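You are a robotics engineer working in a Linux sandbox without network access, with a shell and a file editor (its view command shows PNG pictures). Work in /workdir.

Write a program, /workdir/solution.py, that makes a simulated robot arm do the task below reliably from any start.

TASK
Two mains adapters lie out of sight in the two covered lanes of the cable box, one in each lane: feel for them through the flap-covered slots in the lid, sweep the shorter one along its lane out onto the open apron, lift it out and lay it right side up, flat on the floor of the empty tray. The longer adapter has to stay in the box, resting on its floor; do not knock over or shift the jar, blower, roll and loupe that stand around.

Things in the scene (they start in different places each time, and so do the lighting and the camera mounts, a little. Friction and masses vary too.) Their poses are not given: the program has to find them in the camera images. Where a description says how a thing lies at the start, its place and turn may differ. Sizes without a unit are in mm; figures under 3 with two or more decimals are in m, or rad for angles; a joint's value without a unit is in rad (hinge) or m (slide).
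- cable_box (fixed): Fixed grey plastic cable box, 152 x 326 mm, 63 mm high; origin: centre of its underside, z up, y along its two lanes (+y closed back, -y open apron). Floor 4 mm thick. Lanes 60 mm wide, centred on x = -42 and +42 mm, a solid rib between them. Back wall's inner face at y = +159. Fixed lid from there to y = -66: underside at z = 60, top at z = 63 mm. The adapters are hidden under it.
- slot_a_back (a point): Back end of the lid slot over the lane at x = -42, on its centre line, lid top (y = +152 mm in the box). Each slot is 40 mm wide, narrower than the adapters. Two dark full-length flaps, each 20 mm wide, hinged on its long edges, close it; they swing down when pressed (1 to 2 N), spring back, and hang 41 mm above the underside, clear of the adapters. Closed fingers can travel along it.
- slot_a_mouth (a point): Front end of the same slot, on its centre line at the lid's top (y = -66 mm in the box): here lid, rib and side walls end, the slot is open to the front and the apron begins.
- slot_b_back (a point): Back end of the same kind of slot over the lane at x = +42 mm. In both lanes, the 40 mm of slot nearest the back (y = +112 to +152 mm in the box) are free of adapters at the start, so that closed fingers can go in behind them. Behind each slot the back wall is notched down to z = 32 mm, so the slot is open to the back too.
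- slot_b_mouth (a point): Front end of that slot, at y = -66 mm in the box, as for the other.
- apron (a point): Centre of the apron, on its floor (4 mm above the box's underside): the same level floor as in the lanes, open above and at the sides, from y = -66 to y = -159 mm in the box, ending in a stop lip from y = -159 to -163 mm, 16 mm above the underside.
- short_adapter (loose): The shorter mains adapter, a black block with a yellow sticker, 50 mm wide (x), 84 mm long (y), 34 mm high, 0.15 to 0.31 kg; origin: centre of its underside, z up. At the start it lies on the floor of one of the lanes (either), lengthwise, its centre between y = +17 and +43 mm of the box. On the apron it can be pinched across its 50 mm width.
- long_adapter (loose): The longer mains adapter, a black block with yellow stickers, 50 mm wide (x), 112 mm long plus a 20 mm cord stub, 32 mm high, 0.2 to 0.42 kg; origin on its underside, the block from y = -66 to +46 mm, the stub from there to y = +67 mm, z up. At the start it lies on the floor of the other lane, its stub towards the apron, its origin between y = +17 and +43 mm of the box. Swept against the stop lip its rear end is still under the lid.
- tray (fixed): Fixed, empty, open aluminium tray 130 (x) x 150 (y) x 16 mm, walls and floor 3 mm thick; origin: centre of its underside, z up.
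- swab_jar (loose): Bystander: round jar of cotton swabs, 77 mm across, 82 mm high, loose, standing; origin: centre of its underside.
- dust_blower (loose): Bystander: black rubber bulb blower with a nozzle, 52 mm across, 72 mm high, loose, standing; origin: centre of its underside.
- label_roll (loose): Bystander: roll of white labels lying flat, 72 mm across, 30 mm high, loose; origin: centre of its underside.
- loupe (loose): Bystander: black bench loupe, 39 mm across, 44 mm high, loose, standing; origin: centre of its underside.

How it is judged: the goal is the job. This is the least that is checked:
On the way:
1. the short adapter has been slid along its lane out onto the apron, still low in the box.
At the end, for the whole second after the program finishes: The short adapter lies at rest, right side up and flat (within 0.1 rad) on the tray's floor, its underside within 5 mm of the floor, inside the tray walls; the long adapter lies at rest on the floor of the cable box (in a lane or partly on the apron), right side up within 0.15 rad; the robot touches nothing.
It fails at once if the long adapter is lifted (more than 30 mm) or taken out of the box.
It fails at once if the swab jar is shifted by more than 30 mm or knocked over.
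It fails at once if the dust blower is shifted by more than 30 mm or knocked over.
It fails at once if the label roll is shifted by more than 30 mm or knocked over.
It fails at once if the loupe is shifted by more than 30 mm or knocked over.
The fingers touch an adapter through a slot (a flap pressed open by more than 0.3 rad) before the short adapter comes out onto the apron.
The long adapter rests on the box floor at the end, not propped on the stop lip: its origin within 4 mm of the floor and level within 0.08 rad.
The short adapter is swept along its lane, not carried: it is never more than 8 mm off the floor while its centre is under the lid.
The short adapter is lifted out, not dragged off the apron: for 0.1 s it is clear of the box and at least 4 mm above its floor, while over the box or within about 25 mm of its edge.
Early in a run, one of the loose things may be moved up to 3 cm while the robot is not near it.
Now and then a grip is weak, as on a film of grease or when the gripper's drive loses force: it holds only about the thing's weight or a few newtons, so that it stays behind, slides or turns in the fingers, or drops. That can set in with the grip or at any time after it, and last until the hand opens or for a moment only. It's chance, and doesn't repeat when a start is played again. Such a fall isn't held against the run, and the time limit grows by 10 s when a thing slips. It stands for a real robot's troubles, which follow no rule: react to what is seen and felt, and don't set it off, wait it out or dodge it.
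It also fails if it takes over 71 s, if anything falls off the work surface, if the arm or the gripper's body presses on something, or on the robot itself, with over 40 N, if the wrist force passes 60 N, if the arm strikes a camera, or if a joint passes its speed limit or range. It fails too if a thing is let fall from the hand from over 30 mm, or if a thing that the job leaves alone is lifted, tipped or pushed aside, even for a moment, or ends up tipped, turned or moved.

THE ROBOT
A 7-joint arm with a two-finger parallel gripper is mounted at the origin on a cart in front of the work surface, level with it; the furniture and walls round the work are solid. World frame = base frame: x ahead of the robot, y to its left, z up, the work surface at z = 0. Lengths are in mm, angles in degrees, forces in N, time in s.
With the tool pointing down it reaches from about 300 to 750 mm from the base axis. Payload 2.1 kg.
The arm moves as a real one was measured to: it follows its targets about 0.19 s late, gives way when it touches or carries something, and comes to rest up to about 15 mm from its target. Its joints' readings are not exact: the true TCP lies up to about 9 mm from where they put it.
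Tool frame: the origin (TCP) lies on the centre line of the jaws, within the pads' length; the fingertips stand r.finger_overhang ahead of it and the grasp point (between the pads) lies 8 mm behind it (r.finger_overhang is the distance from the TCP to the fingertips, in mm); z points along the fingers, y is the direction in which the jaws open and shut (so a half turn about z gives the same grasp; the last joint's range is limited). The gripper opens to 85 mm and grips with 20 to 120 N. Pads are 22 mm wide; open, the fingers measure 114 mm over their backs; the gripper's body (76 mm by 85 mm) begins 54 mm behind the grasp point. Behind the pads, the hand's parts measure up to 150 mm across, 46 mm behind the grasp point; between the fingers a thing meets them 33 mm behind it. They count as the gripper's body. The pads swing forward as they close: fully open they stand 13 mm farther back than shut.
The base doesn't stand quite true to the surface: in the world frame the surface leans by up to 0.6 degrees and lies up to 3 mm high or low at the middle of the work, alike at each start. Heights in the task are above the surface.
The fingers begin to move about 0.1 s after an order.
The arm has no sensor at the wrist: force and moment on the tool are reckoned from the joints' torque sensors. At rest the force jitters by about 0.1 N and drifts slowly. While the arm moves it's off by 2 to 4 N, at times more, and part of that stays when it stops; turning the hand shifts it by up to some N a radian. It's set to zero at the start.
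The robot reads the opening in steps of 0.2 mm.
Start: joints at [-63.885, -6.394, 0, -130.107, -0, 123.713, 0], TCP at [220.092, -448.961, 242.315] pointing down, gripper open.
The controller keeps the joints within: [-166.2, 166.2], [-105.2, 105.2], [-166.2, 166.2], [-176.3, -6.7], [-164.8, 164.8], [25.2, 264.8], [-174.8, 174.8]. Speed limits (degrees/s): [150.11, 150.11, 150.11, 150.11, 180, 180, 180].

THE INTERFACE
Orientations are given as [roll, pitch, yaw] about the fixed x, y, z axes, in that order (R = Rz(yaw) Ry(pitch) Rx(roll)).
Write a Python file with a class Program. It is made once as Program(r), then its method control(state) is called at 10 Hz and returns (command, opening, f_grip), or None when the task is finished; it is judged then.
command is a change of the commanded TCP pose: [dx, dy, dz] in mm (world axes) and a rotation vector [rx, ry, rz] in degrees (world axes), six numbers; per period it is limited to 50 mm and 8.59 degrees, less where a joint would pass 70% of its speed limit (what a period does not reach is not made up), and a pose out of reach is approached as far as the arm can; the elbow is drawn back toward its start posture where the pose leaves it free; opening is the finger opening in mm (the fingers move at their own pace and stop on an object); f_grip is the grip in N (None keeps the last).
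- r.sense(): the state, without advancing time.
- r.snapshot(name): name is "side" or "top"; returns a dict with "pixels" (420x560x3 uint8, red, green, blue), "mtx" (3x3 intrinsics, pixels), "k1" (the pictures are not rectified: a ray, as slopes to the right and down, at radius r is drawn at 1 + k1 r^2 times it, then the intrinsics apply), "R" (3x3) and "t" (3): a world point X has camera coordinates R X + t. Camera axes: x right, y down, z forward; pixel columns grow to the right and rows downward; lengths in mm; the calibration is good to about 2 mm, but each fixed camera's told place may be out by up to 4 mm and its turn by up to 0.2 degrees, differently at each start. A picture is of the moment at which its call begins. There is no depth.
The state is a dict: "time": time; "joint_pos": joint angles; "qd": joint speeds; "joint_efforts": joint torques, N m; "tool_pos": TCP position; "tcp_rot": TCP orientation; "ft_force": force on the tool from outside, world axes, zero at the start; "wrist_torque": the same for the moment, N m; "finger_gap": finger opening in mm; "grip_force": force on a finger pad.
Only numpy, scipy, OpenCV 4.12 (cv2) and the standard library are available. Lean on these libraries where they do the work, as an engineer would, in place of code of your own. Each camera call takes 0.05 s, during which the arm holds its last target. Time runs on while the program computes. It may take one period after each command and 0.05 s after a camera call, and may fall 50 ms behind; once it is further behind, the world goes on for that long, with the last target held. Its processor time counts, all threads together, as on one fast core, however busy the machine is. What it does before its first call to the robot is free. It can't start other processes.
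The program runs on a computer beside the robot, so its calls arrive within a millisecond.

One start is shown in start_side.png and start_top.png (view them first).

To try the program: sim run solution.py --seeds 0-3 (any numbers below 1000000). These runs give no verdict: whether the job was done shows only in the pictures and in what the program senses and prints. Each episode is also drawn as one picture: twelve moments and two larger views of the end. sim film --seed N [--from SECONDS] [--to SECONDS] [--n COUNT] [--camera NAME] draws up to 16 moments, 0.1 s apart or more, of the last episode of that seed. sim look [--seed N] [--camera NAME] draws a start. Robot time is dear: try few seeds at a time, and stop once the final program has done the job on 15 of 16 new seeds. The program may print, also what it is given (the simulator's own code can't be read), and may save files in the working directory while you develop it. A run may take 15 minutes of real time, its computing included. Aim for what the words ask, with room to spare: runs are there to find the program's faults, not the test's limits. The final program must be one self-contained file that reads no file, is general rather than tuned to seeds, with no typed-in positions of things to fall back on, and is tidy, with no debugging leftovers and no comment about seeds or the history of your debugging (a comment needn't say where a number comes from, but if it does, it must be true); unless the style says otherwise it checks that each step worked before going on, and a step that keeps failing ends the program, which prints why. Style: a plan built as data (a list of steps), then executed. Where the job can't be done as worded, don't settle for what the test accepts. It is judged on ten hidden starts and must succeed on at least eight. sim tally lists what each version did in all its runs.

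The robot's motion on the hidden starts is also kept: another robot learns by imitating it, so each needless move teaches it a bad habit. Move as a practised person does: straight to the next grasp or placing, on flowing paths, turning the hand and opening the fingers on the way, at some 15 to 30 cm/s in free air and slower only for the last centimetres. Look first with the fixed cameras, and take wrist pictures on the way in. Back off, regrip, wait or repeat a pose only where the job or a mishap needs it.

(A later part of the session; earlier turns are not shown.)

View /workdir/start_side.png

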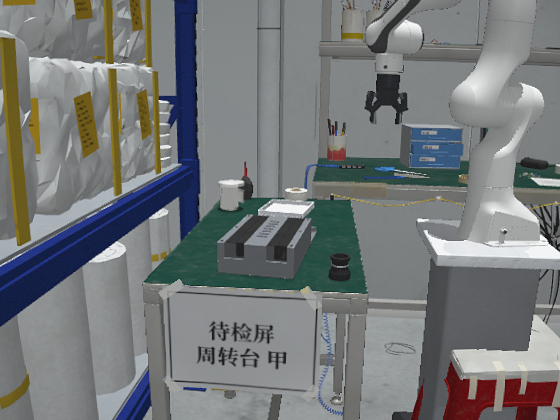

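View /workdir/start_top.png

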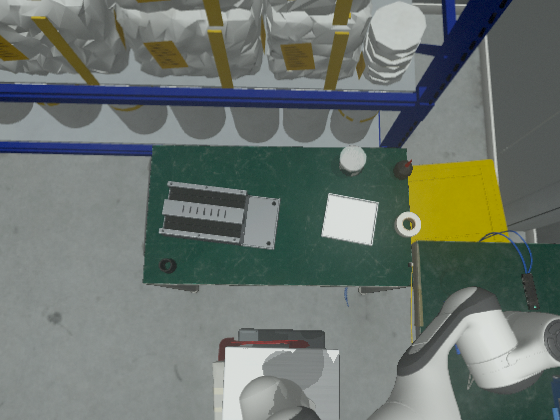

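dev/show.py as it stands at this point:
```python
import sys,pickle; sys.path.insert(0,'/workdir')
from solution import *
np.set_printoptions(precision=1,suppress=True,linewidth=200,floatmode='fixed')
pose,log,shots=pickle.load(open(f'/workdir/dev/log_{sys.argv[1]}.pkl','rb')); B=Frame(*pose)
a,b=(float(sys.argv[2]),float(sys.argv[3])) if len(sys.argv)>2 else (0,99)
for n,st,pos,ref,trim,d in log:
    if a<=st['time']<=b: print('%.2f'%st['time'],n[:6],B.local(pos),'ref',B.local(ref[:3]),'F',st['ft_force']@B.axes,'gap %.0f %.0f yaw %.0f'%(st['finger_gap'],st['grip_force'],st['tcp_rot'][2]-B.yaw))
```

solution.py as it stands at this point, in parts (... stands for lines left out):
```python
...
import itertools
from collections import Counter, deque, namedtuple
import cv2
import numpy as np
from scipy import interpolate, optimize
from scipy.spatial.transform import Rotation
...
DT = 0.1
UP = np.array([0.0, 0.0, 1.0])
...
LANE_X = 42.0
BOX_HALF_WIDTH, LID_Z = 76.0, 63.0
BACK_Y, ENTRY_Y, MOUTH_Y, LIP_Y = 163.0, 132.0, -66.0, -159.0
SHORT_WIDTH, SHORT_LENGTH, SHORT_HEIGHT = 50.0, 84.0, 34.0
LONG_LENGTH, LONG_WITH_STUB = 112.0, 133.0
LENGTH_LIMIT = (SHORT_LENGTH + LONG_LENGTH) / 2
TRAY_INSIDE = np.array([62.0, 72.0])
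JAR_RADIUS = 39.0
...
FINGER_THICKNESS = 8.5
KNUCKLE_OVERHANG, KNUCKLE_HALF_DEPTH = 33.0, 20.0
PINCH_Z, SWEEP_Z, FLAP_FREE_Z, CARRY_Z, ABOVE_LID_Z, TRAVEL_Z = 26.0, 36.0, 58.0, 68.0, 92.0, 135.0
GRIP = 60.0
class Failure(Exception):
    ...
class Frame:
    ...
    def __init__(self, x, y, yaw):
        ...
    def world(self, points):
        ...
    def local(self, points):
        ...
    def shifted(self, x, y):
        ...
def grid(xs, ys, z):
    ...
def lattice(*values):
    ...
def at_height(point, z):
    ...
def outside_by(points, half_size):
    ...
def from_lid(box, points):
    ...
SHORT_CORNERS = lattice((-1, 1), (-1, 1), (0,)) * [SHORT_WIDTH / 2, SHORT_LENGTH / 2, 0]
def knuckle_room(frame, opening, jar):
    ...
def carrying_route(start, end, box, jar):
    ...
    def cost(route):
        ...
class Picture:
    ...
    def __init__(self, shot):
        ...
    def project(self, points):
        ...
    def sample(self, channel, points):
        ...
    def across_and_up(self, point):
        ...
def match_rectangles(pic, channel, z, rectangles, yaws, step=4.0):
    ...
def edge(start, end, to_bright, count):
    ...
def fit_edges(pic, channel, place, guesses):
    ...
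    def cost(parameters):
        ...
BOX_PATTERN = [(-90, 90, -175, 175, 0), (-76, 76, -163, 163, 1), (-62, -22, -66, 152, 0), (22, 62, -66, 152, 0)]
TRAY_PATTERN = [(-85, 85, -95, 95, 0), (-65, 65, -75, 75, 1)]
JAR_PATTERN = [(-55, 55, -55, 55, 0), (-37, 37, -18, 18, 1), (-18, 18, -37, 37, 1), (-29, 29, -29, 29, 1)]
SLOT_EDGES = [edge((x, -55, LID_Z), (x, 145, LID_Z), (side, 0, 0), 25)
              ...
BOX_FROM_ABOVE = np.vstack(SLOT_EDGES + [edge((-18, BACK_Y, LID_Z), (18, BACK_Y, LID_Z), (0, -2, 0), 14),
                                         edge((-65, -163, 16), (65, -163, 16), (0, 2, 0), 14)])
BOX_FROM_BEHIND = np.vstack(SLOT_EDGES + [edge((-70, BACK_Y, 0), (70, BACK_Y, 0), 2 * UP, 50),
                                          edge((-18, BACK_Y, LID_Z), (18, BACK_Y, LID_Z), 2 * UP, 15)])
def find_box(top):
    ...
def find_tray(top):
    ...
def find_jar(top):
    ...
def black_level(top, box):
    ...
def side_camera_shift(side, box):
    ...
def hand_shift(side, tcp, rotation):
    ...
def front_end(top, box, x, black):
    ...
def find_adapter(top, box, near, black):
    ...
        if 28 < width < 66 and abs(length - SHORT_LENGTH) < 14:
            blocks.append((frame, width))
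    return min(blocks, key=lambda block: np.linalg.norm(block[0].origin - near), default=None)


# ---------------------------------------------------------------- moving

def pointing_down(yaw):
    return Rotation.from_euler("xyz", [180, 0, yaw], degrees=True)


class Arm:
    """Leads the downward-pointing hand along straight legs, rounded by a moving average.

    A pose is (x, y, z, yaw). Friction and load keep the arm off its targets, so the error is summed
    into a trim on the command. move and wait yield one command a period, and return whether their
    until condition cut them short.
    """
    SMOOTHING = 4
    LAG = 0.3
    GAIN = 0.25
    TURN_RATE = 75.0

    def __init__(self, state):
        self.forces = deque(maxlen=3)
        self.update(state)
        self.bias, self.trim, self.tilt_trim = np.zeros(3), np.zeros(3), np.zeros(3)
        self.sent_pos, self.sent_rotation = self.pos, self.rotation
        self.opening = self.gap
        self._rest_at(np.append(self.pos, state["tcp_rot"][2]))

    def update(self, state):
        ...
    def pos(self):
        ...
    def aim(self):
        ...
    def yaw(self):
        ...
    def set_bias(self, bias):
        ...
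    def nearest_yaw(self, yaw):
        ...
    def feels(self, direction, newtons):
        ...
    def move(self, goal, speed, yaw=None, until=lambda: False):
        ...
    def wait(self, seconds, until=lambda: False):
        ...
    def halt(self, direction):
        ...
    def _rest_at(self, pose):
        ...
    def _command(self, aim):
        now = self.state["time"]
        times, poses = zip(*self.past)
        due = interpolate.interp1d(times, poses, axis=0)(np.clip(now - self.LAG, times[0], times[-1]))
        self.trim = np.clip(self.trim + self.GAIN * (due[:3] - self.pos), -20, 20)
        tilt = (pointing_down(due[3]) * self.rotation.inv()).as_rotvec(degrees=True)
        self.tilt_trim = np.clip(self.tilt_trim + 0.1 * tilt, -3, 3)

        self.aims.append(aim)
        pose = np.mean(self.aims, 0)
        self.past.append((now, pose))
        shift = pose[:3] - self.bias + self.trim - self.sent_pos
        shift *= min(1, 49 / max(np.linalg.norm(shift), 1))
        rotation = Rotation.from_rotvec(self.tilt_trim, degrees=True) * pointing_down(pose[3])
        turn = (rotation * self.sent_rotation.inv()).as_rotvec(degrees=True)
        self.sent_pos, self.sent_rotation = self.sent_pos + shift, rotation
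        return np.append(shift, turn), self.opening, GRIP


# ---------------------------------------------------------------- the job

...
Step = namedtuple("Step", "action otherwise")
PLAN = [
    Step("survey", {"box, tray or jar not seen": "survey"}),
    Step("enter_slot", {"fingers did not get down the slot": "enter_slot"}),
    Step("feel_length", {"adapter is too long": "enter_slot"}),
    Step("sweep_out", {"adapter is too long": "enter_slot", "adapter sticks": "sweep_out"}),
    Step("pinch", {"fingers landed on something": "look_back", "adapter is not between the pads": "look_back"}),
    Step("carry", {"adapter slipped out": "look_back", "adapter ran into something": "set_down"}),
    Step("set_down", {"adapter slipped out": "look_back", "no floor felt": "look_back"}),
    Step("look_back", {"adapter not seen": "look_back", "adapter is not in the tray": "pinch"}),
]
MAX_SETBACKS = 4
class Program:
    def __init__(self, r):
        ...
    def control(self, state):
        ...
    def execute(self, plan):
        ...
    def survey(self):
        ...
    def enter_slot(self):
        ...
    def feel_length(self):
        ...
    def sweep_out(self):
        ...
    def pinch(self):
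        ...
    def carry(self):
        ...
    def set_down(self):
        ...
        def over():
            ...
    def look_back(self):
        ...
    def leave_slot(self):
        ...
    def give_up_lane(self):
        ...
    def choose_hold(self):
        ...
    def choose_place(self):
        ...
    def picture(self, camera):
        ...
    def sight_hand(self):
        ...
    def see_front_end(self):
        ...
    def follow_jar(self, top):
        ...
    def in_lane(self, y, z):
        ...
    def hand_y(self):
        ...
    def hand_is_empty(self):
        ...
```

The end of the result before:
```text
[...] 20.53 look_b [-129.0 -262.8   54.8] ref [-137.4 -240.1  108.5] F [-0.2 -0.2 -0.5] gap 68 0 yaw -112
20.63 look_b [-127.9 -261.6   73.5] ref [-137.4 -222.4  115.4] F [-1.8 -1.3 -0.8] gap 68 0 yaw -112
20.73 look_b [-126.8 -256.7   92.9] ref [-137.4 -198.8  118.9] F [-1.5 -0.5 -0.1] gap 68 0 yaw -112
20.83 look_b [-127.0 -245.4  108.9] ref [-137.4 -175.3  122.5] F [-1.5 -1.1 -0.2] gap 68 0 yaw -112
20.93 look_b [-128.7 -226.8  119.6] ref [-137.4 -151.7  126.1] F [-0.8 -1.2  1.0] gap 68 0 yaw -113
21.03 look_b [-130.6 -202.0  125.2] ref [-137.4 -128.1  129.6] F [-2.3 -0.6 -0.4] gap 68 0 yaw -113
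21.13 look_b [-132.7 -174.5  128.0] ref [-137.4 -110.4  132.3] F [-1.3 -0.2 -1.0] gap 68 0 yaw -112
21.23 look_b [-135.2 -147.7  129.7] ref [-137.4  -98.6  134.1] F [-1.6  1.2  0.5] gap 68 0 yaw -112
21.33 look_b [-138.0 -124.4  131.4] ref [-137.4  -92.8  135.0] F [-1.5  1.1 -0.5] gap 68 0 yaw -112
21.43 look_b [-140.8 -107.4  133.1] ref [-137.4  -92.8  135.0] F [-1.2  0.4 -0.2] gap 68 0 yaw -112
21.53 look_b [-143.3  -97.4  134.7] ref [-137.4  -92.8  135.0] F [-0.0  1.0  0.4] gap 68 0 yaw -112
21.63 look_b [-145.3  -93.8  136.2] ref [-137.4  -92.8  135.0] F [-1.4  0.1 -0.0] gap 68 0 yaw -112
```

```bash
cd /workdir; sim film --seed 1 --from 11.6 --to 17.6 --n 12 --camera side; python3 dev/show.py 559_195 10.5 18.5; cat > dev/id2.py <<'E'
import sys,pickle,glob; sys.path.insert(0,'/workdir')
from solution import *
np.set_printoptions(precision=2,suppress=True,linewidth=200)
DH=[(0,333,0),(0,0,-90),(0,316,90),(82.5,0,90),(-82.5,384,-90),(0,0,90),(88,0,90)]
def fk(q):
    R=np.eye(3);p=np.zeros(3);c=[]
    for (a,d,al),t in zip(DH,q):
        p=p+R[:,0]*a; R=R@Rotation.from_euler('XZ',[al,t],degrees=True).as_matrix(); p=p+R[:,2]*d; c.append((R[:,2],p))
    tcp=p+R[:,2]*269.4
    return tcp,Rotation.from_matrix(R),np.array([np.r_[np.cross(z,tcp-o)*np.pi/180,z] for z,o in c]).T
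def targets(log):
    q0=np.array([-63.885,-6.394,0,-130.107,0,123.713,0]); p,R,_=fk(q0); out=[]
    for n,st,pos,ref,trim,d in log:
        q=st['joint_pos'].copy(); 
        for _ in range(4):
            a,b,J=fk(q); q+=np.linalg.pinv(J)@np.r_[p-a,(R*b.inv()).as_rotvec(degrees=True)]
        out.append(np.r_[st['time'],q,st['joint_pos'],st['qd'],np.linalg.norm(st['ft_force'])])
        if d is not None: p=p+d[0][:3]; R=Rotation.from_rotvec(d[0][3:],degrees=True)*R
    return np.array(out)
if __name__=='__main__':
  im=np.full((7*200,1900,3),255,'u1')
  for k,f in enumerate(('496_73','559_195')):
    T=targets(pickle.load(open(f'dev/log_{f}.pkl','rb'))[1])
    for j in range(7):
        e=T[:,1+j]-T[:,8+j]-.19*np.gradient(T[:,1+j],T[:,0]); x=T[:,0]*39+k*950; y0=100+200*j
        for g in(-2,-1,0,1,2): cv2.line(im,(0,y0+g*40),(1900,y0+g*40),(200,200,200) if g else (0,0,0))
        cv2.polylines(im,[np.c_[x,y0-e*40].astype('i4')],0,(0,0,255)); cv2.polylines(im,[np.c_[x,y0-np.clip(T[:,15+j],-20,20)*4].astype('i4')],0,(255,0,0))
  cv2.imwrite('dev/m.png',im)
E
python3 dev/id2.py
```

View /workdir/dev/m.png

```text
picture: /workdir/pics/part_1_1.png
10.63 sweep_ [45.3 78.8 37.9] ref [42.0 69.0 36.0] F [ 1.8  3.5 -2.2] gap -0 2 yaw 0
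10.73 sweep_ [43.7 76.6 38.4] ref [42.0 59.4 36.0] F [ 1.8  4.1 -1.5] gap -0 1 yaw 0
10.83 sweep_ [42.3 73.6 38.4] ref [42.0 46.7 36.0] F [ 1.0  2.9 -0.4] gap -0 1 yaw 0
10.93 sweep_ [41.7 68.4 38.3] ref [42.0 34.0 36.0] F [ 1.4  3.8 -1.0] gap -0 2 yaw 0
11.03 sweep_ [41.8 60.1 38.2] ref [42.0 21.3 36.0] F [0.0 3.9 0.7] gap -0 2 yaw 0
11.13 sweep_ [42.0 48.8 38.2] ref [42.0  8.6 36.0] F [-0.2  5.1  0.9] gap -0 2 yaw 0
11.23 sweep_ [42.5 35.6 38.2] ref [42.0 -4.1 36.0] F [-0.6  4.1  1.3] gap -0 2 yaw 0
11.33 sweep_ [42.9 21.5 37.9] ref [ 42.0 -16.7  36.0] F [0.2 2.9 0.7] gap -0 2 yaw 0
11.43 sweep_ [43.1  7.3 37.2] ref [ 42.0 -29.5  36.0] F [-0.4  3.3  0.8] gap -0 1 yaw 0
11.53 sweep_ [43.1 -6.4 36.5] ref [ 42.0 -40.1  36.0] F [-0.0  4.1  0.6] gap -0 2 yaw -0
11.63 sweep_ [ 42.9 -19.2  36.1] ref [ 42.0 -48.7  36.0] F [0.3 4.3 0.7] gap -0 2 yaw -0
11.73 sweep_ [ 42.6 -31.1  36.0] ref [ 42.0 -55.2  36.0] F [0.6 4.5 1.0] gap -0 2 yaw -0
11.83 sweep_ [ 42.1 -41.3  36.0] ref [ 42.0 -59.7  36.0] F [0.6 3.9 1.0] gap -0 1 yaw -0
11.93 sweep_ [ 41.4 -49.4  36.1] ref [ 42.0 -64.2  36.0] F [0.1 3.5 1.0] gap -0 1 yaw -0
12.03 sweep_ [ 40.9 -55.4  36.1] ref [ 42.0 -68.8  36.0] F [ 2.3  3.2 -0.3] gap -0 1 yaw 0
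12.13 sweep_ [ 40.8 -59.6  36.1] ref [ 42.0 -73.2  36.0] F [ 0.7  4.3 -0.6] gap -0 2 yaw 0
12.23 sweep_ [ 40.3 -63.2  36.1] ref [ 42.0 -77.8  36.0] F [1.1 4.1 0.4] gap -0 1 yaw 0
12.33 sweep_ [ 40.0 -67.1  36.1] ref [ 42.0 -82.2  36.0] F [1.2 3.9 0.7] gap -0 2 yaw 0
12.43 sweep_ [ 39.6 -67.6  36.3] ref [ 42.0 -86.7  36.0] F [ 0.7  7.5 -0.3] gap -0 4 yaw 0
12.53 sweep_ [ 39.6 -66.5  36.3] ref [ 42.0 -64.0  36.5] F [0.3 9.7 0.2] gap -0 5 yaw 0
12.63 sweep_ [ 39.6 -66.5  36.6] ref [ 42.0 -59.3  38.0] F [-0.3  9.4 -0.7] gap -0 5 yaw 0
12.73 sweep_ [ 39.3 -65.7  36.6] ref [ 42.0 -52.3  40.5] F [ 1.7 -0.1 -1.5] gap -0 1 yaw 0
12.83 sweep_ [ 39.2 -65.4  36.6] ref [ 42.0 -43.0  44.0] F [ 0.4 -2.0 -0.1] gap -0 1 yaw 0
12.93 sweep_ [ 39.3 -63.9  37.1] ref [ 42.0 -34.0  48.0] F [ 0.2 -3.5 -0.7] gap 0 1 yaw 0
13.03 sweep_ [ 39.1 -59.0  38.9] ref [ 42.0 -25.0  52.0] F [ 0.2 -2.4 -2.7] gap 0 1 yaw 0
13.13 sweep_ [ 38.8 -50.7  42.5] ref [ 42.0 -17.4  57.8] F [-0.5 -3.3 -1.6] gap 0 1 yaw 0
13.23 sweep_ [ 38.5 -40.2  47.3] ref [ 42.0 -11.3  65.5] F [-0.8 -2.8 -1.8] gap 0 1 yaw 0
13.33 sweep_ [ 38.2 -29.7  52.8] ref [42.0 -6.5 75.0] F [ 0.4 -4.2 -2.8] gap 0 2 yaw 0
13.43 pinch [ 38.0 -22.2  57.9] ref [42.0 -4.0 83.5] F [-0.3 -6.6 -5.4] gap 0 4 yaw 0
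13.53 pinch [ 37.6 -20.1  60.8] ref [42.0 -2.3 89.2] F [  0.8  -6.3 -12.2] gap 0 9 yaw 0
13.63 pinch [ 37.9 -20.0  61.0] ref [42.0 -1.5 92.0] F [  0.9  -6.9 -13.0] gap 0 9 yaw 0
13.73 pinch [ 37.7 -19.8  62.3] ref [42.0 -1.5 92.0] F [  0.8  -8.5 -17.4] gap 0 12 yaw -0
13.83 pinch [ 37.6 -19.6  63.6] ref [42.0 -1.5 92.0] F [  1.7 -10.0 -20.2] gap 0 15 yaw -0
13.93 pinch [ 37.6 -19.4  64.8] ref [42.0 -1.5 92.0] F [  1.2 -11.2 -21.2] gap 0 17 yaw -0
14.03 pinch [ 37.5 -19.2  66.2] ref [42.0 -3.9 92.0] F [ -0.8 -12.3 -20.8] gap 0 20 yaw -0
14.13 pinch [ 37.5 -19.1  67.5] ref [42.0 -8.7 92.0] F [ -1.8 -12.1 -20.3] gap 0 20 yaw -0
14.23 pinch [ 37.6 -19.2  68.0] ref [ 42.0 -15.9  92.0] F [ -3.3 -11.1 -19.0] gap 0 20 yaw -1
14.33 pinch [ 37.8 -19.5  68.0] ref [ 42.0 -25.6  92.0] F [ -5.4  -8.3 -15.8] gap 0 20 yaw -3
14.43 pinch [ 38.1 -19.1  69.1] ref [ 42.0 -35.2  92.0] F [ -9.4  -8.6 -12.8] gap 0 21 yaw -7
14.53 pinch [ 37.8 -18.5  71.9] ref [ 42.0 -44.8  92.0] F [ -7.8  -3.6 -17.5] gap 0 15 yaw -12
14.63 pinch [ 39.5 -17.7  74.2] ref [ 42.0 -54.4  92.0] F [-1.1  0.4 -2.9] gap 0 0 yaw -18
14.73 pinch [ 51.6 -17.6  87.5] ref [ 42.0 -64.1  92.0] F [ 0.0  1.6 -0.6] gap 0 0 yaw -25
14.83 pinch [ 60.1 -24.3 101.2] ref [ 42.0 -73.7  92.0] F [-0.5  0.4  0.5] gap 13 0 yaw -33
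14.93 pinch [ 63.4 -36.2 108.4] ref [ 42.0 -83.3  92.0] F [ 0.6  0.9 -0.0] gap 28 0 yaw -40
15.03 pinch [ 62.4 -51.1 108.7] ref [ 42.0 -92.9  92.0] F [-0.2  0.7  0.7] gap 43 0 yaw -48
15.13 pinch [ 58.4 -66.6 104.6] ref [  42.0 -102.6   92.0] F [0.1 0.1 0.2] gap 58 0 yaw -56
15.23 pinch [ 52.9 -81.2  98.8] ref [  42.0 -109.8   88.8] F [ 2.0 -0.8  0.9] gap 72 0 yaw -63
15.33 pinch [ 47.3 -94.2  93.4] ref [  42.0 -114.6   82.5] F [ 0.2 -0.3 -0.7] gap 80 0 yaw -71
15.43 pinch [  42.4 -104.8   89.1] ref [  42.0 -117.0   73.0] F [-0.1 -1.1  0.0] gap 80 0 yaw -77
15.53 pinch [  38.6 -112.0   84.8] ref [  42.0 -117.0   63.5] F [-0.7 -1.3  0.4] gap 80 0 yaw -83
15.63 pinch [  35.2 -115.7   80.0] ref [  42.0 -117.0   57.2] F [ 0.1 -1.4 -0.2] gap 80 0 yaw -86
15.73 pinch [  32.3 -117.2   75.3] ref [  42.0 -117.0   54.0] F [-0.3 -1.8  0.3] gap 80 0 yaw -88
15.83 pinch [  31.2 -118.1   70.4] ref [  42.0 -117.0   54.0] F [-0.7 -0.2  0.1] gap 80 0 yaw -89
15.93 pinch [  31.2 -118.3   65.3] ref [  42.0 -117.0   54.0] F [-0.7 -0.8  0.7] gap 80 0 yaw -89
16.03 pinch [  31.0 -118.2   60.7] ref [  42.0 -117.0   54.0] F [-1.2 -1.1  1.4] gap 80 0 yaw -90
16.13 pinch [  31.9 -118.0   57.8] ref [  42.0 -117.0   54.0] F [-0.9 -1.1  0.1] gap 80 0 yaw -90
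16.23 pinch [  34.2 -117.6   56.2] ref [  42.0 -117.0   54.0] F [ 0.6 -1.9  0.2] gap 80 0 yaw -90
16.33 pinch [  37.3 -117.2   55.3] ref [  42.0 -117.0   52.2] F [-0.7 -0.7 -0.4] gap 80 0 yaw -90
16.43 pinch [  40.2 -116.7   54.5] ref [  42.0 -117.0   48.8] F [-0.6 -0.2 -0.5] gap 80 0 yaw -90
16.53 pinch [  42.4 -116.3   53.4] ref [  42.0 -117.0   43.5] F [-0.1 -1.2 -0.0] gap 80 0 yaw -90
16.63 pinch [  43.3 -115.9   51.3] ref [  42.0 -117.0   36.5] F [-0.9 -1.0  0.5] gap 80 0 yaw -90
16.73 pinch [  43.2 -115.7   48.0] ref [  42.0 -117.0   31.2] F [-0.2 -1.7  0.2] gap 80 0 yaw -90
16.83 pinch [  42.9 -115.7   43.1] ref [  42.0 -117.0   27.8] F [-0.5 -1.6  0.8] gap 80 0 yaw -90
16.93 pinch [  42.4 -115.8   37.0] ref [  42.0 -117.0   26.0] F [-0.6 -1.6  1.3] gap 80 0 yaw -90
17.03 pinch [  41.9 -116.0   31.3] ref [  42.0 -117.0   26.0] F [-0.2 -1.3 -1.3] gap 80 0 yaw -90
17.13 pinch [  41.7 -116.3   26.9] ref [  42.0 -117.0   26.0] F [-0.5 -1.1 -0.6] gap 80 0 yaw -90
17.23 pinch [  41.8 -116.5   24.7] ref [  42.0 -117.0   26.0] F [-0.7 -0.8 -0.5] gap 80 0 yaw -90
17.33 pinch [  42.2 -116.6   24.4] ref [  42.0 -117.0   26.0] F [-0.9 -0.8  0.0] gap 67 0 yaw -90
17.43 pinch [  42.8 -116.3   24.8] ref [  42.0 -117.0   26.0] F [-2.3 -1.1  0.6] gap 53 1 yaw -90
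17.53 carry [  44.3 -115.9   26.1] ref [  42.0 -117.0   29.5] F [ 0.5 -1.1 -3.2] gap 49 66 yaw -90
17.63 carry [  43.9 -116.2   25.2] ref [  42.0 -117.0   36.5] F [ 1.1 -1.3 -1.7] gap 49 66 yaw -90
17.73 carry [  44.0 -116.2   25.2] ref [  42.0 -117.0   47.0] F [-0.8 -1.4 -0.3] gap 49 66 yaw -90
17.83 carry [  44.4 -116.2   25.4] ref [  42.0 -117.0   57.5] F [-0.3 -1.4 -3.2] gap 49 66 yaw -90
17.93 carry [  45.6 -116.0   27.1] ref [  42.0 -117.0   64.5] F [-0.9 -1.5 -4.6] gap 49 66 yaw -90
18.03 carry [  47.9 -115.6   32.9] ref [  42.0 -117.0   68.0] F [ 0.4 -1.8 -3.7] gap 49 66 yaw -90
18.13 carry [  49.4 -115.1   42.4] ref [  42.0 -121.9   68.0] F [ 0.0 -0.5 -3.6] gap 49 66 yaw -90
18.23 carry [  50.1 -114.6   53.2] ref [  42.0 -131.8   68.0] F [ 0.0 -0.3 -2.6] gap 49 66 yaw -90
18.33 carry [  50.6 -115.4   62.7] ref [  41.9 -146.6   68.0] F [ 0.0  0.1 -2.9] gap 49 66 yaw -90
18.43 carry [  50.0 -120.1   68.6] ref [  41.9 -166.3   68.0] F [-0.4  0.4 -2.2] gap 49 66 yaw -90
```

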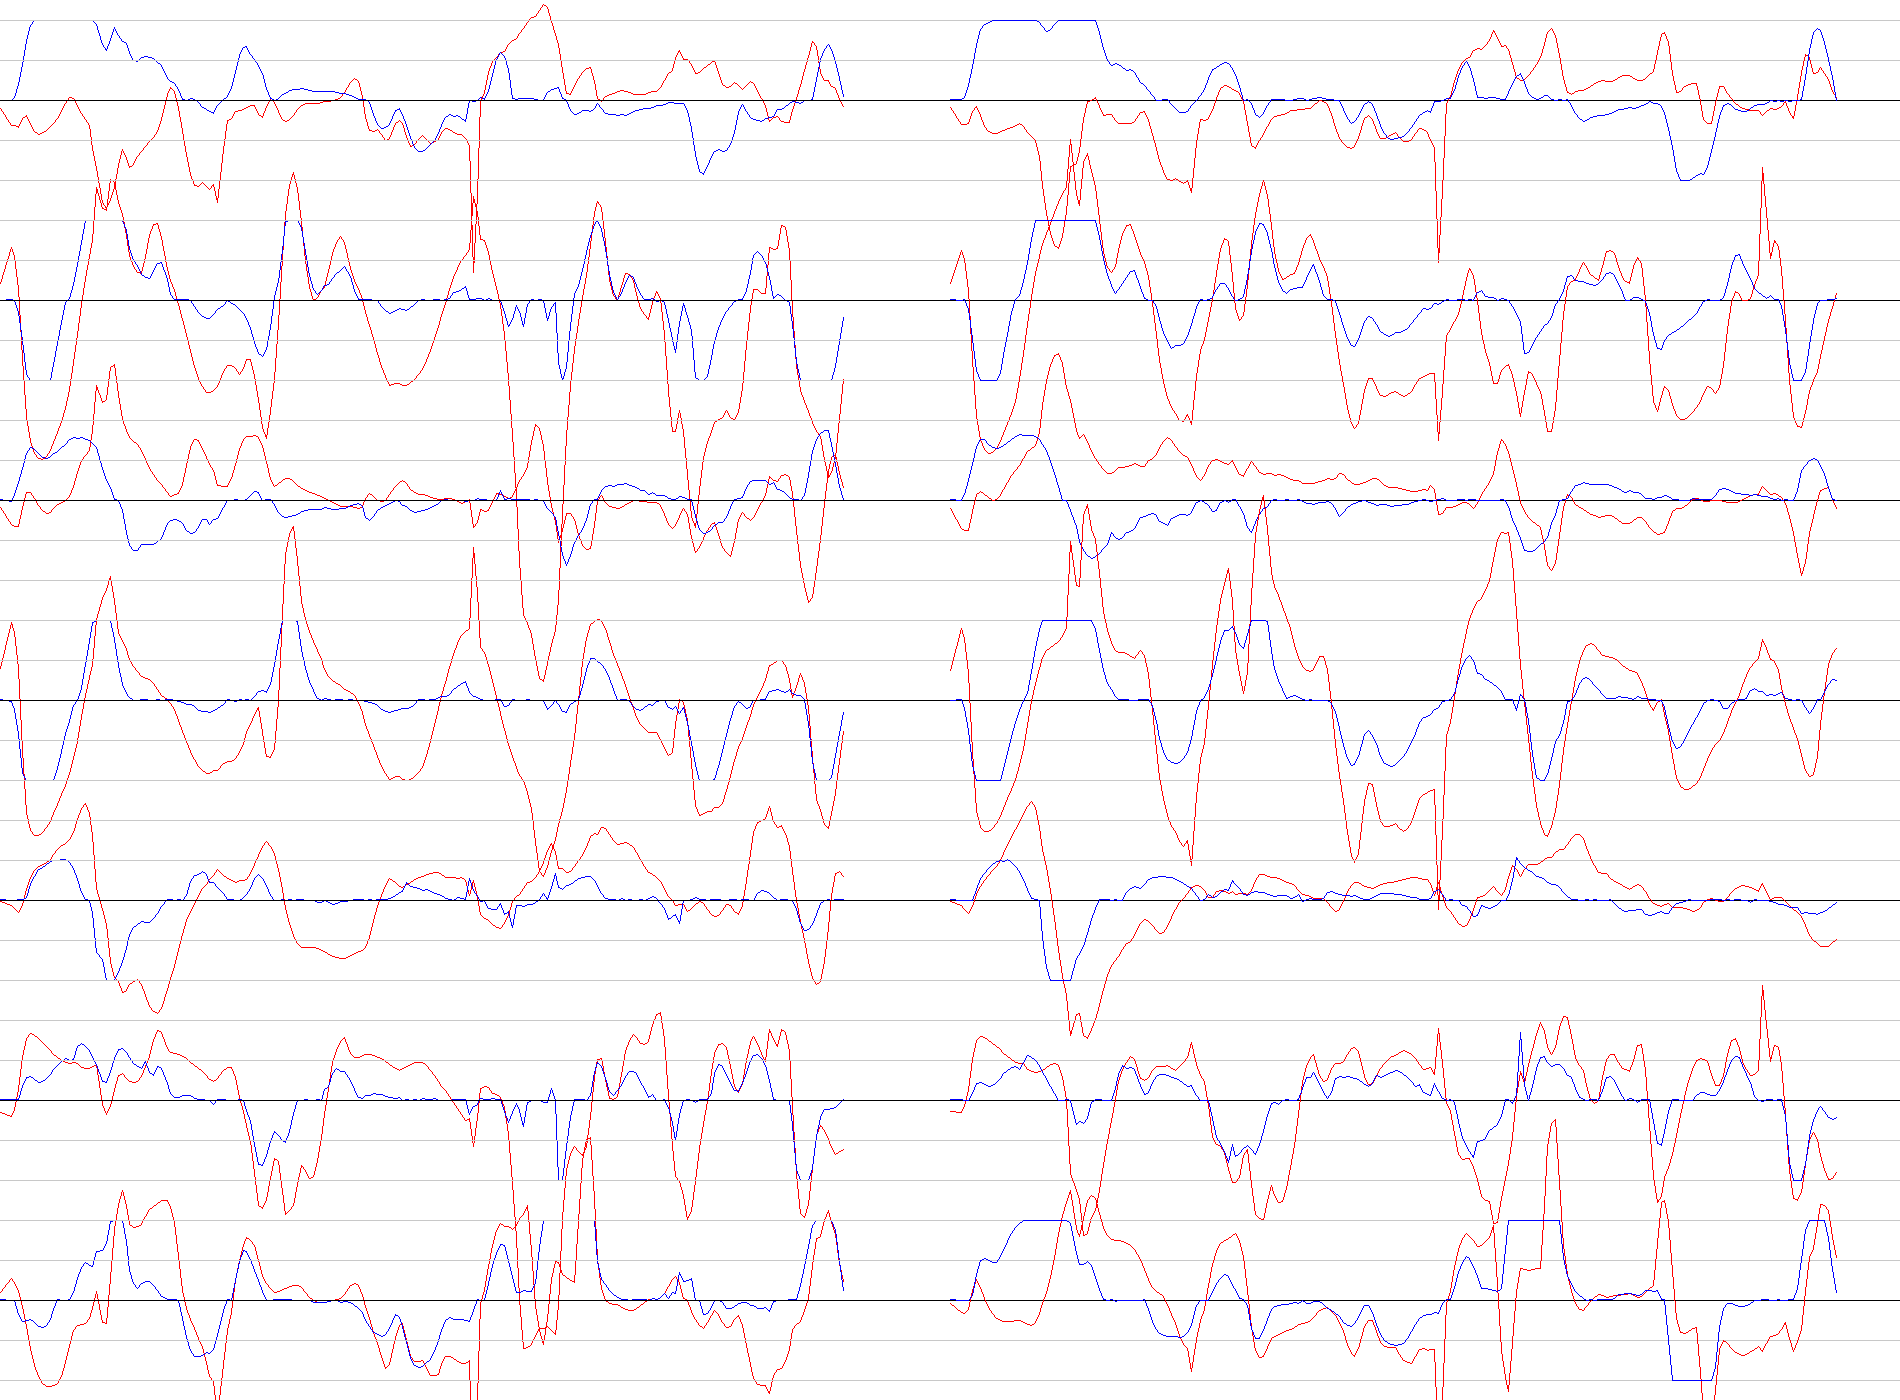

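```bash
cd /workdir; cat > dev/id3.py <<'E'
import sys; sys.path.insert(0,'dev')
from id2 import *
Ts=[targets(pickle.load(open(f'dev/log_{f}.pkl','rb'))[1]) for f in ('496_73','559_195')]
def sim(T,j,p):
    band,c,tau,tau2=p; q=T[0,8+j]; f=q; out=[]
    for k in range(1,len(T)):
        dt=T[k,0]-T[k-1,0]; n=5
        for i in range(n):
            tt=(i+.5)/n*dt-(dt-.1); qt=T[k-1,1+j]+(T[k,1+j]-T[k-1,1+j])*np.clip(tt/.1,0,1)
            f+=(qt-f)*(1-np.exp(-dt/n/tau2)); e=f-q-c; q+=(e-np.clip(e,-band,band))*(1-np.exp(-dt/n/tau))
        if T[k,-1]>10: q=T[k,8+j]
        out.append(q-T[k,8+j])
    return np.array(out)
for j in range(7):
  for T in Ts:
    r=optimize.least_squares(lambda p:sim(T,j,p),[.5,0,.12,.08],bounds=([0,-2,.01,.01],[2,2,1,1]),loss='soft_l1',f_scale=.2)
    print(j+1,r.x,np.median(abs(r.fun)).round(2),r.fun.std().round(2))
E
python3 dev/id3.py
```

View /workdir/pics/part_1_1.png

```text
1 [ 0.03 -0.08  0.09  0.08] 0.45 0.78
1 [ 0.34 -0.14  0.08  0.07] 0.48 0.75
2 [ 0.94 -0.79  0.13  0.12] 0.31 0.55
2 [ 1.1  -0.63  0.12  0.13] 0.21 0.43
3 [0.   0.13 0.18 0.01] 0.27 0.59
3 [0.   0.31 0.16 0.01] 0.46 0.68
4 [ 1.08 -0.25  0.13  0.11] 0.23 0.44
4 [ 1.12 -0.24  0.11  0.15] 0.34 0.5
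5 [ 1.1  -0.2   0.19  0.01] 0.26 0.39
5 [0.13 0.06 0.28 0.01] 0.23 0.51
6 [ 1.21 -0.34  0.11  0.1 ] 0.15 0.38
6 [ 1.19 -0.45  0.1   0.12] 0.21 0.4
7 [ 0.92 -0.38  0.11  0.09] 0.26 0.53
7 [ 0.71 -0.15  0.1   0.1 ] 0.34 0.52
```

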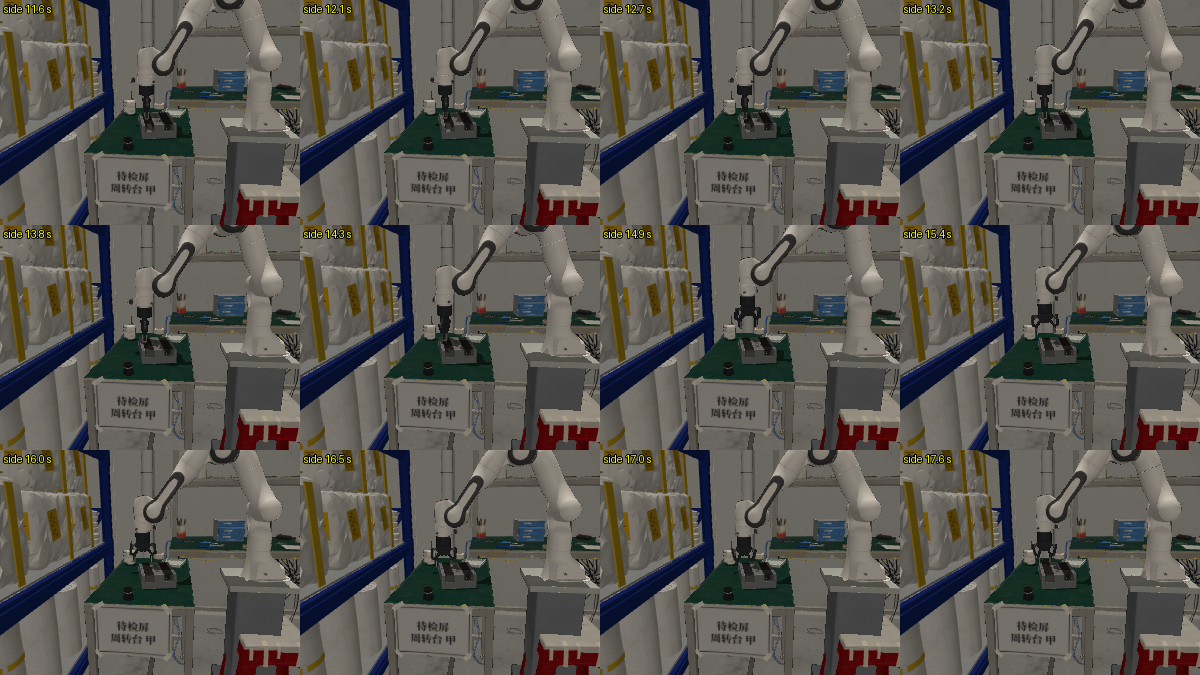

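```bash
cd /workdir; python3 - <<'E'
s=open('solution.py').read()
s=s.replace('''class Arm:
''','''def jacobian(joints, tcp):
    """TCP shift and turn for one degree of each joint."""
    origin, axes, columns = np.zeros(3), np.eye(3), []
    for (a, d, alpha), angle in zip(LINKS, joints):
        origin = origin + a * axes[:, 0]
        axes = axes @ Rotation.from_euler("XZ", [alpha, angle], degrees=True).as_matrix()
        origin = origin + d * axes[:, 2]
        columns.append(np.append(np.radians(np.cross(axes[:, 2], tcp - origin)), axes[:, 2]))
    return np.transpose(columns)


class Arm:
''')
s=s.replace('''def pointing_down(yaw):''','''# Modified Denavit-Hartenberg (a, d, alpha) of the arm, and how far each joint's target
# is led ahead to overcome its friction.
LINKS = [(0, 333, 0), (0, 0, -90), (0, 316, 90), (82.5, 0, 90), (-82.5, 384, -90), (0, 0, 90), (88, 0, 90)]
FRICTION_LEAD = np.array([0.35, 0.85, 0.2, 0.9, 0.5, 0.9, 0.6])


def pointing_down(yaw):''')
s=s.replace('''        pose = np.mean(self.aims, 0)
        self.past.append((now, pose))
        shift = pose[:3] - self.bias + self.trim - self.sent_pos
        shift *= min(1, 49 / max(np.linalg.norm(shift), 1))
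        rotation = Rotation.from_rotvec(self.tilt_trim, degrees=True) * pointing_down(pose[3])
''','''        pose = np.mean(self.aims, 0)
        self.past.append((now, pose))
        dx, dy, dz, dyaw = pose - poses[-1]
        rates = jacobian(self.state["joint_pos"], self.state["tool_pos"])
        joint_steps = np.linalg.pinv(rates) @ np.r_[np.array([dx, dy, dz]) + self.K * self.GAIN * (due[:3] - self.pos), 0, 0, dyaw]
        self.joint_ways = np.clip(self.joint_ways + joint_steps / self.REVERSAL, -1, 1)
        lead = rates @ (FRICTION_LEAD * self.joint_ways)

        shift = pose[:3] - self.bias + self.trim + lead[:3] - self.sent_pos
        shift *= min(1, 49 / max(np.linalg.norm(shift), 1))
        rotation = Rotation.from_rotvec(self.tilt_trim + lead[3:], degrees=True) * pointing_down(pose[3])
''')
s=s.replace("    TURN_RATE = 75.0\n","    TURN_RATE = 72.0\n    REVERSAL = 0.3\n    K = 0\n")
s=s.replace("        self.sent_pos, self.sent_rotation = self.pos, self.rotation\n","        self.joint_ways = np.zeros(7)\n        self.sent_pos, self.sent_rotation = self.pos, self.rotation\n")
open('solution.py','w').write(s)
E
cat > dev/off.py <<'E'
import sys; sys.path.insert(0,'dev')
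from id2 import *
import solution as S
def run(B,band):
    qt=np.array([-63.885,-6.394,0,-130.107,0,123.713,0]); q=qt.copy(); f=q.copy(); p,R,_=fk(q); q0=q.copy(); t=0
    c=np.array([0,-.7,0,-.25,0,-.4,0])
    def state():
        a,b,_=fk(q); return dict(time=t,joint_pos=q.copy(),tool_pos=a,tcp_rot=b.as_euler('xyz',degrees=True),finger_gap=0,ft_force=np.zeros(3))
    a=S.Arm(state()); W=B.world
    def g():
        yield from a.move(W([-42,87,135]),280,B.yaw)
        for P,v in (([-42,132,100],170),([-42,132,31],70),(0,.3),([-42,60,31],70),(0,.3),([-42,145,68],100),([-42,150,92],120),([42,132,100],170),([42,132,31],70),(0,.3),([42,70,31],70),([42,-48,31],130),([42,-66,31],45),(0,.3),([42,20,68],100),([42,30,92],120),([42,-117,92],110),([42,-117,26],90),(0,.8),([42,-117,68],130),([-130,-270,68],200),([-130,-270,26],70),(0,1.5)):
            yield from (a.wait(v) if P==0 else a.move(W(P),v))
    E=[];D=[]
    for d,_,_ in g():
        p=p+d[:3];R=Rotation.from_rotvec(d[3:],degrees=True)*R; old=qt.copy(); D.append(d[:3])
        J=fk(qt)[2]; qt=qt+.05*(np.eye(7)-np.linalg.pinv(J)@J)@(q0-qt)*[1,1,1,1,1,1,1]*0+.06*(np.eye(7)-np.linalg.pinv(J)@J)[:,2]*(-qt[2])
        for _ in range(3):
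            x,y,J=fk(qt); qt=qt+np.linalg.pinv(J)@np.r_[p-x,(R*y.inv()).as_rotvec(degrees=True)]
        for i in range(5):
            f+=(old+(qt-old)*(i+.5)/5-f)*(1-np.exp(-.02/.1)); e=f-q-c; q+=(e-np.clip(e,-band,band))*(1-np.exp(-.02/.11))
        t+=.1; a.update(state()); E.append(np.r_[a.pos,a.past[-1][1][:3]])
    E=np.array(E); d=np.linalg.norm(E[32:,None,:3]-interpolate.interp1d(np.arange(len(E)),E[:,3:],axis=0)(np.linspace(0,len(E)-1,4000))[None],axis=2).min(1)
    return d.mean(),np.percentile(d,95),d.max(),np.linalg.norm(np.diff(D,axis=0),axis=1).mean()
L=S.FRICTION_LEAD.copy()
for ff,rev,K,gain,lag in ((0,.3,0,.25,.3),(1,.3,0,.25,.3),(1,.3,0,.15,.3),(1,.3,0,.15,.35),(1,.15,0,.15,.35),(1,.6,0,.15,.35),(1,.3,1,.15,.35),(1,.3,0,.1,.35),(1,.3,1,.1,.35),(1,.3,0,.25,.35)):
    S.FRICTION_LEAD=L*ff;S.Arm.REVERSAL=rev;S.Arm.K=K;S.Arm.GAIN=gain;S.Arm.LAG=lag
    print(ff,rev,K,gain,lag,np.mean([run(B,np.array([.4,1,.4,1.1,.6,1.15,.8])*k) for B,k in((Frame(496,73,13),1),(Frame(560,195,-12),1),(Frame(610,60,-10),.8))],0))
E
python3 dev/off.py; python3 dev/show.py 559_195 3.2 4.6;python3 dev/show.py 559_195 8 9.5
```

```text
0 0.3 0 0.25 0.3 [ 4.79  9.74 13.53  1.91]
1 0.3 0 0.25 0.3 [ 3.39  7.68 11.14  2.87]
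1 0.3 0 0.15 0.3 [ 3.51  8.24 10.85  2.81]
1 0.3 0 0.15 0.35 [ 4.51 11.   16.05  2.85]
1 0.15 0 0.15 0.35 [ 5.64 14.32 19.02  3.35]
1 0.6 0 0.15 0.35 [ 3.99  9.71 14.53  2.56]
1 0.3 1 0.15 0.35 [ 3.08  8.5  12.01  2.81]
1 0.3 0 0.1 0.35 [ 4.62 11.35 17.53  2.82]
1 0.3 1 0.1 0.35 [ 3.1   8.3  11.91  2.82]
1 0.3 0 0.25 0.35 [ 4.1  11.03 15.79  2.9 ]
3.23 enter_ [-50.7  35.9 145.5] ref [-43.4  91.5 127.2] F [0.1 0.3 0.4] gap 0 0 yaw -4
3.33 enter_ [-47.6  55.6 139.6] ref [-42.0 109.5 117.5] F [ 0.6 -0.4 -0.0] gap 0 0 yaw -3
3.43 enter_ [-44.5  73.6 132.6] ref [-42.0 120.7 106.8] F [-0.4 -0.6  0.1] gap 0 0 yaw -2
3.53 enter_ [-42.2  91.8 124.5] ref [-42.0 128.3  96.9] F [ 0.2 -0.1  0.6] gap 0 0 yaw -1
3.63 enter_ [-41.3 108.2 114.7] ref [-42.0 132.0  88.3] F [-0.0  0.9  0.4] gap 0 0 yaw -0
3.73 enter_ [-41.6 120.1 103.4] ref [-42.0 132.0  80.9] F [-0.4  0.7  0.2] gap 0 0 yaw -0
3.83 enter_ [-42.2 127.2  92.5] ref [-42.0 132.0  73.7] F [-0.8  1.3  0.4] gap 0 0 yaw -0
3.93 enter_ [-42.2 130.1  83.3] ref [-42.0 132.0  66.9] F [-0.1  0.9  0.5] gap 0 0 yaw -0
4.03 enter_ [-41.5 129.8  76.3] ref [-42.0 132.0  60.0] F [ 1.1  0.1 -0.4] gap 0 0 yaw -0
4.13 enter_ [-40.8 129.0  71.4] ref [-42.0 132.0  53.1] F [-1.5  0.2  3.6] gap 0 1 yaw -0
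4.23 enter_ [-40.5 129.1  68.7] ref [-42.0 132.0  46.3] F [-1.3  0.8  4.1] gap -0 1 yaw 0
4.33 enter_ [-39.7 129.1  65.7] ref [-42.0 132.0  41.1] F [1.2 0.3 3.8] gap -0 1 yaw 0
4.43 enter_ [-38.0 129.2  61.6] ref [-42.0 132.0  37.7] F [0.2 1.2 5.5] gap -0 1 yaw 0
4.53 enter_ [-37.1 129.7  56.2] ref [-42.0 132.0  36.0] F [-0.8  0.2  5.7] gap -0 1 yaw 0
8.03 enter_ [ 26.4 126.8  97.4] ref [ 42.0 132.0  86.0] F [ 0.1  1.0 -0.2] gap 0 0 yaw -1
8.13 enter_ [ 35.5 127.5  92.2] ref [ 42.0 132.0  84.0] F [-0.4  0.3  0.6] gap 0 0 yaw -1
8.23 enter_ [ 40.5 129.3  86.1] ref [ 42.0 132.0  82.3] F [-0.8  0.1  0.3] gap 0 0 yaw -1
8.33 enter_ [ 42.6 131.1  80.8] ref [ 42.0 132.0  78.9] F [ 0.5  0.1 -0.4] gap 0 0 yaw -1
8.43 enter_ [ 43.9 132.3  77.8] ref [ 42.0 132.0  73.7] F [ 1.1  0.1 -0.2] gap 0 0 yaw -1
8.53 enter_ [ 44.7 133.2  76.6] ref [ 42.0 132.0  66.9] F [ 0.5 -0.1  0.3] gap 0 0 yaw -1
8.63 enter_ [ 44.7 133.5  75.4] ref [ 42.0 132.0  60.0] F [ 0.4 -0.7  0.5] gap 0 0 yaw -0
8.73 enter_ [ 43.9 133.2  73.0] ref [ 42.0 132.0  53.1] F [1.4 0.9 0.9] gap -0 1 yaw -0
8.83 enter_ [ 43.8 133.1  70.6] ref [ 42.0 132.0  46.3] F [2.2 0.6 3.0] gap -0 1 yaw -0
8.93 enter_ [ 43.0 133.0  67.6] ref [ 42.0 132.0  41.1] F [2.1 1.9 3.4] gap -0 2 yaw -0
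9.03 enter_ [ 41.7 133.0  63.9] ref [ 42.0 132.0  37.7] F [0.6 0.4 5.5] gap -0 2 yaw -0
9.13 enter_ [ 42.1 132.8  59.4] ref [ 42.0 132.0  36.0] F [ 0.9 -0.1  4.6] gap -0 1 yaw -0
9.23 enter_ [ 42.2 132.1  52.2] ref [ 42.0 132.0  36.0] F [0.9 0.7 2.5] gap -0 1 yaw -0
9.33 feel_l [ 40.8 130.8  38.3] ref [ 42.0 130.3  36.0] F [0.9 0.6 1.9] gap -0 1 yaw -0
9.48 feel_l [ 40.2 130.4  31.3] ref [ 42.0 127.0  36.0] F [0.0 0.2 1.5] gap -0 1 yaw -0
```

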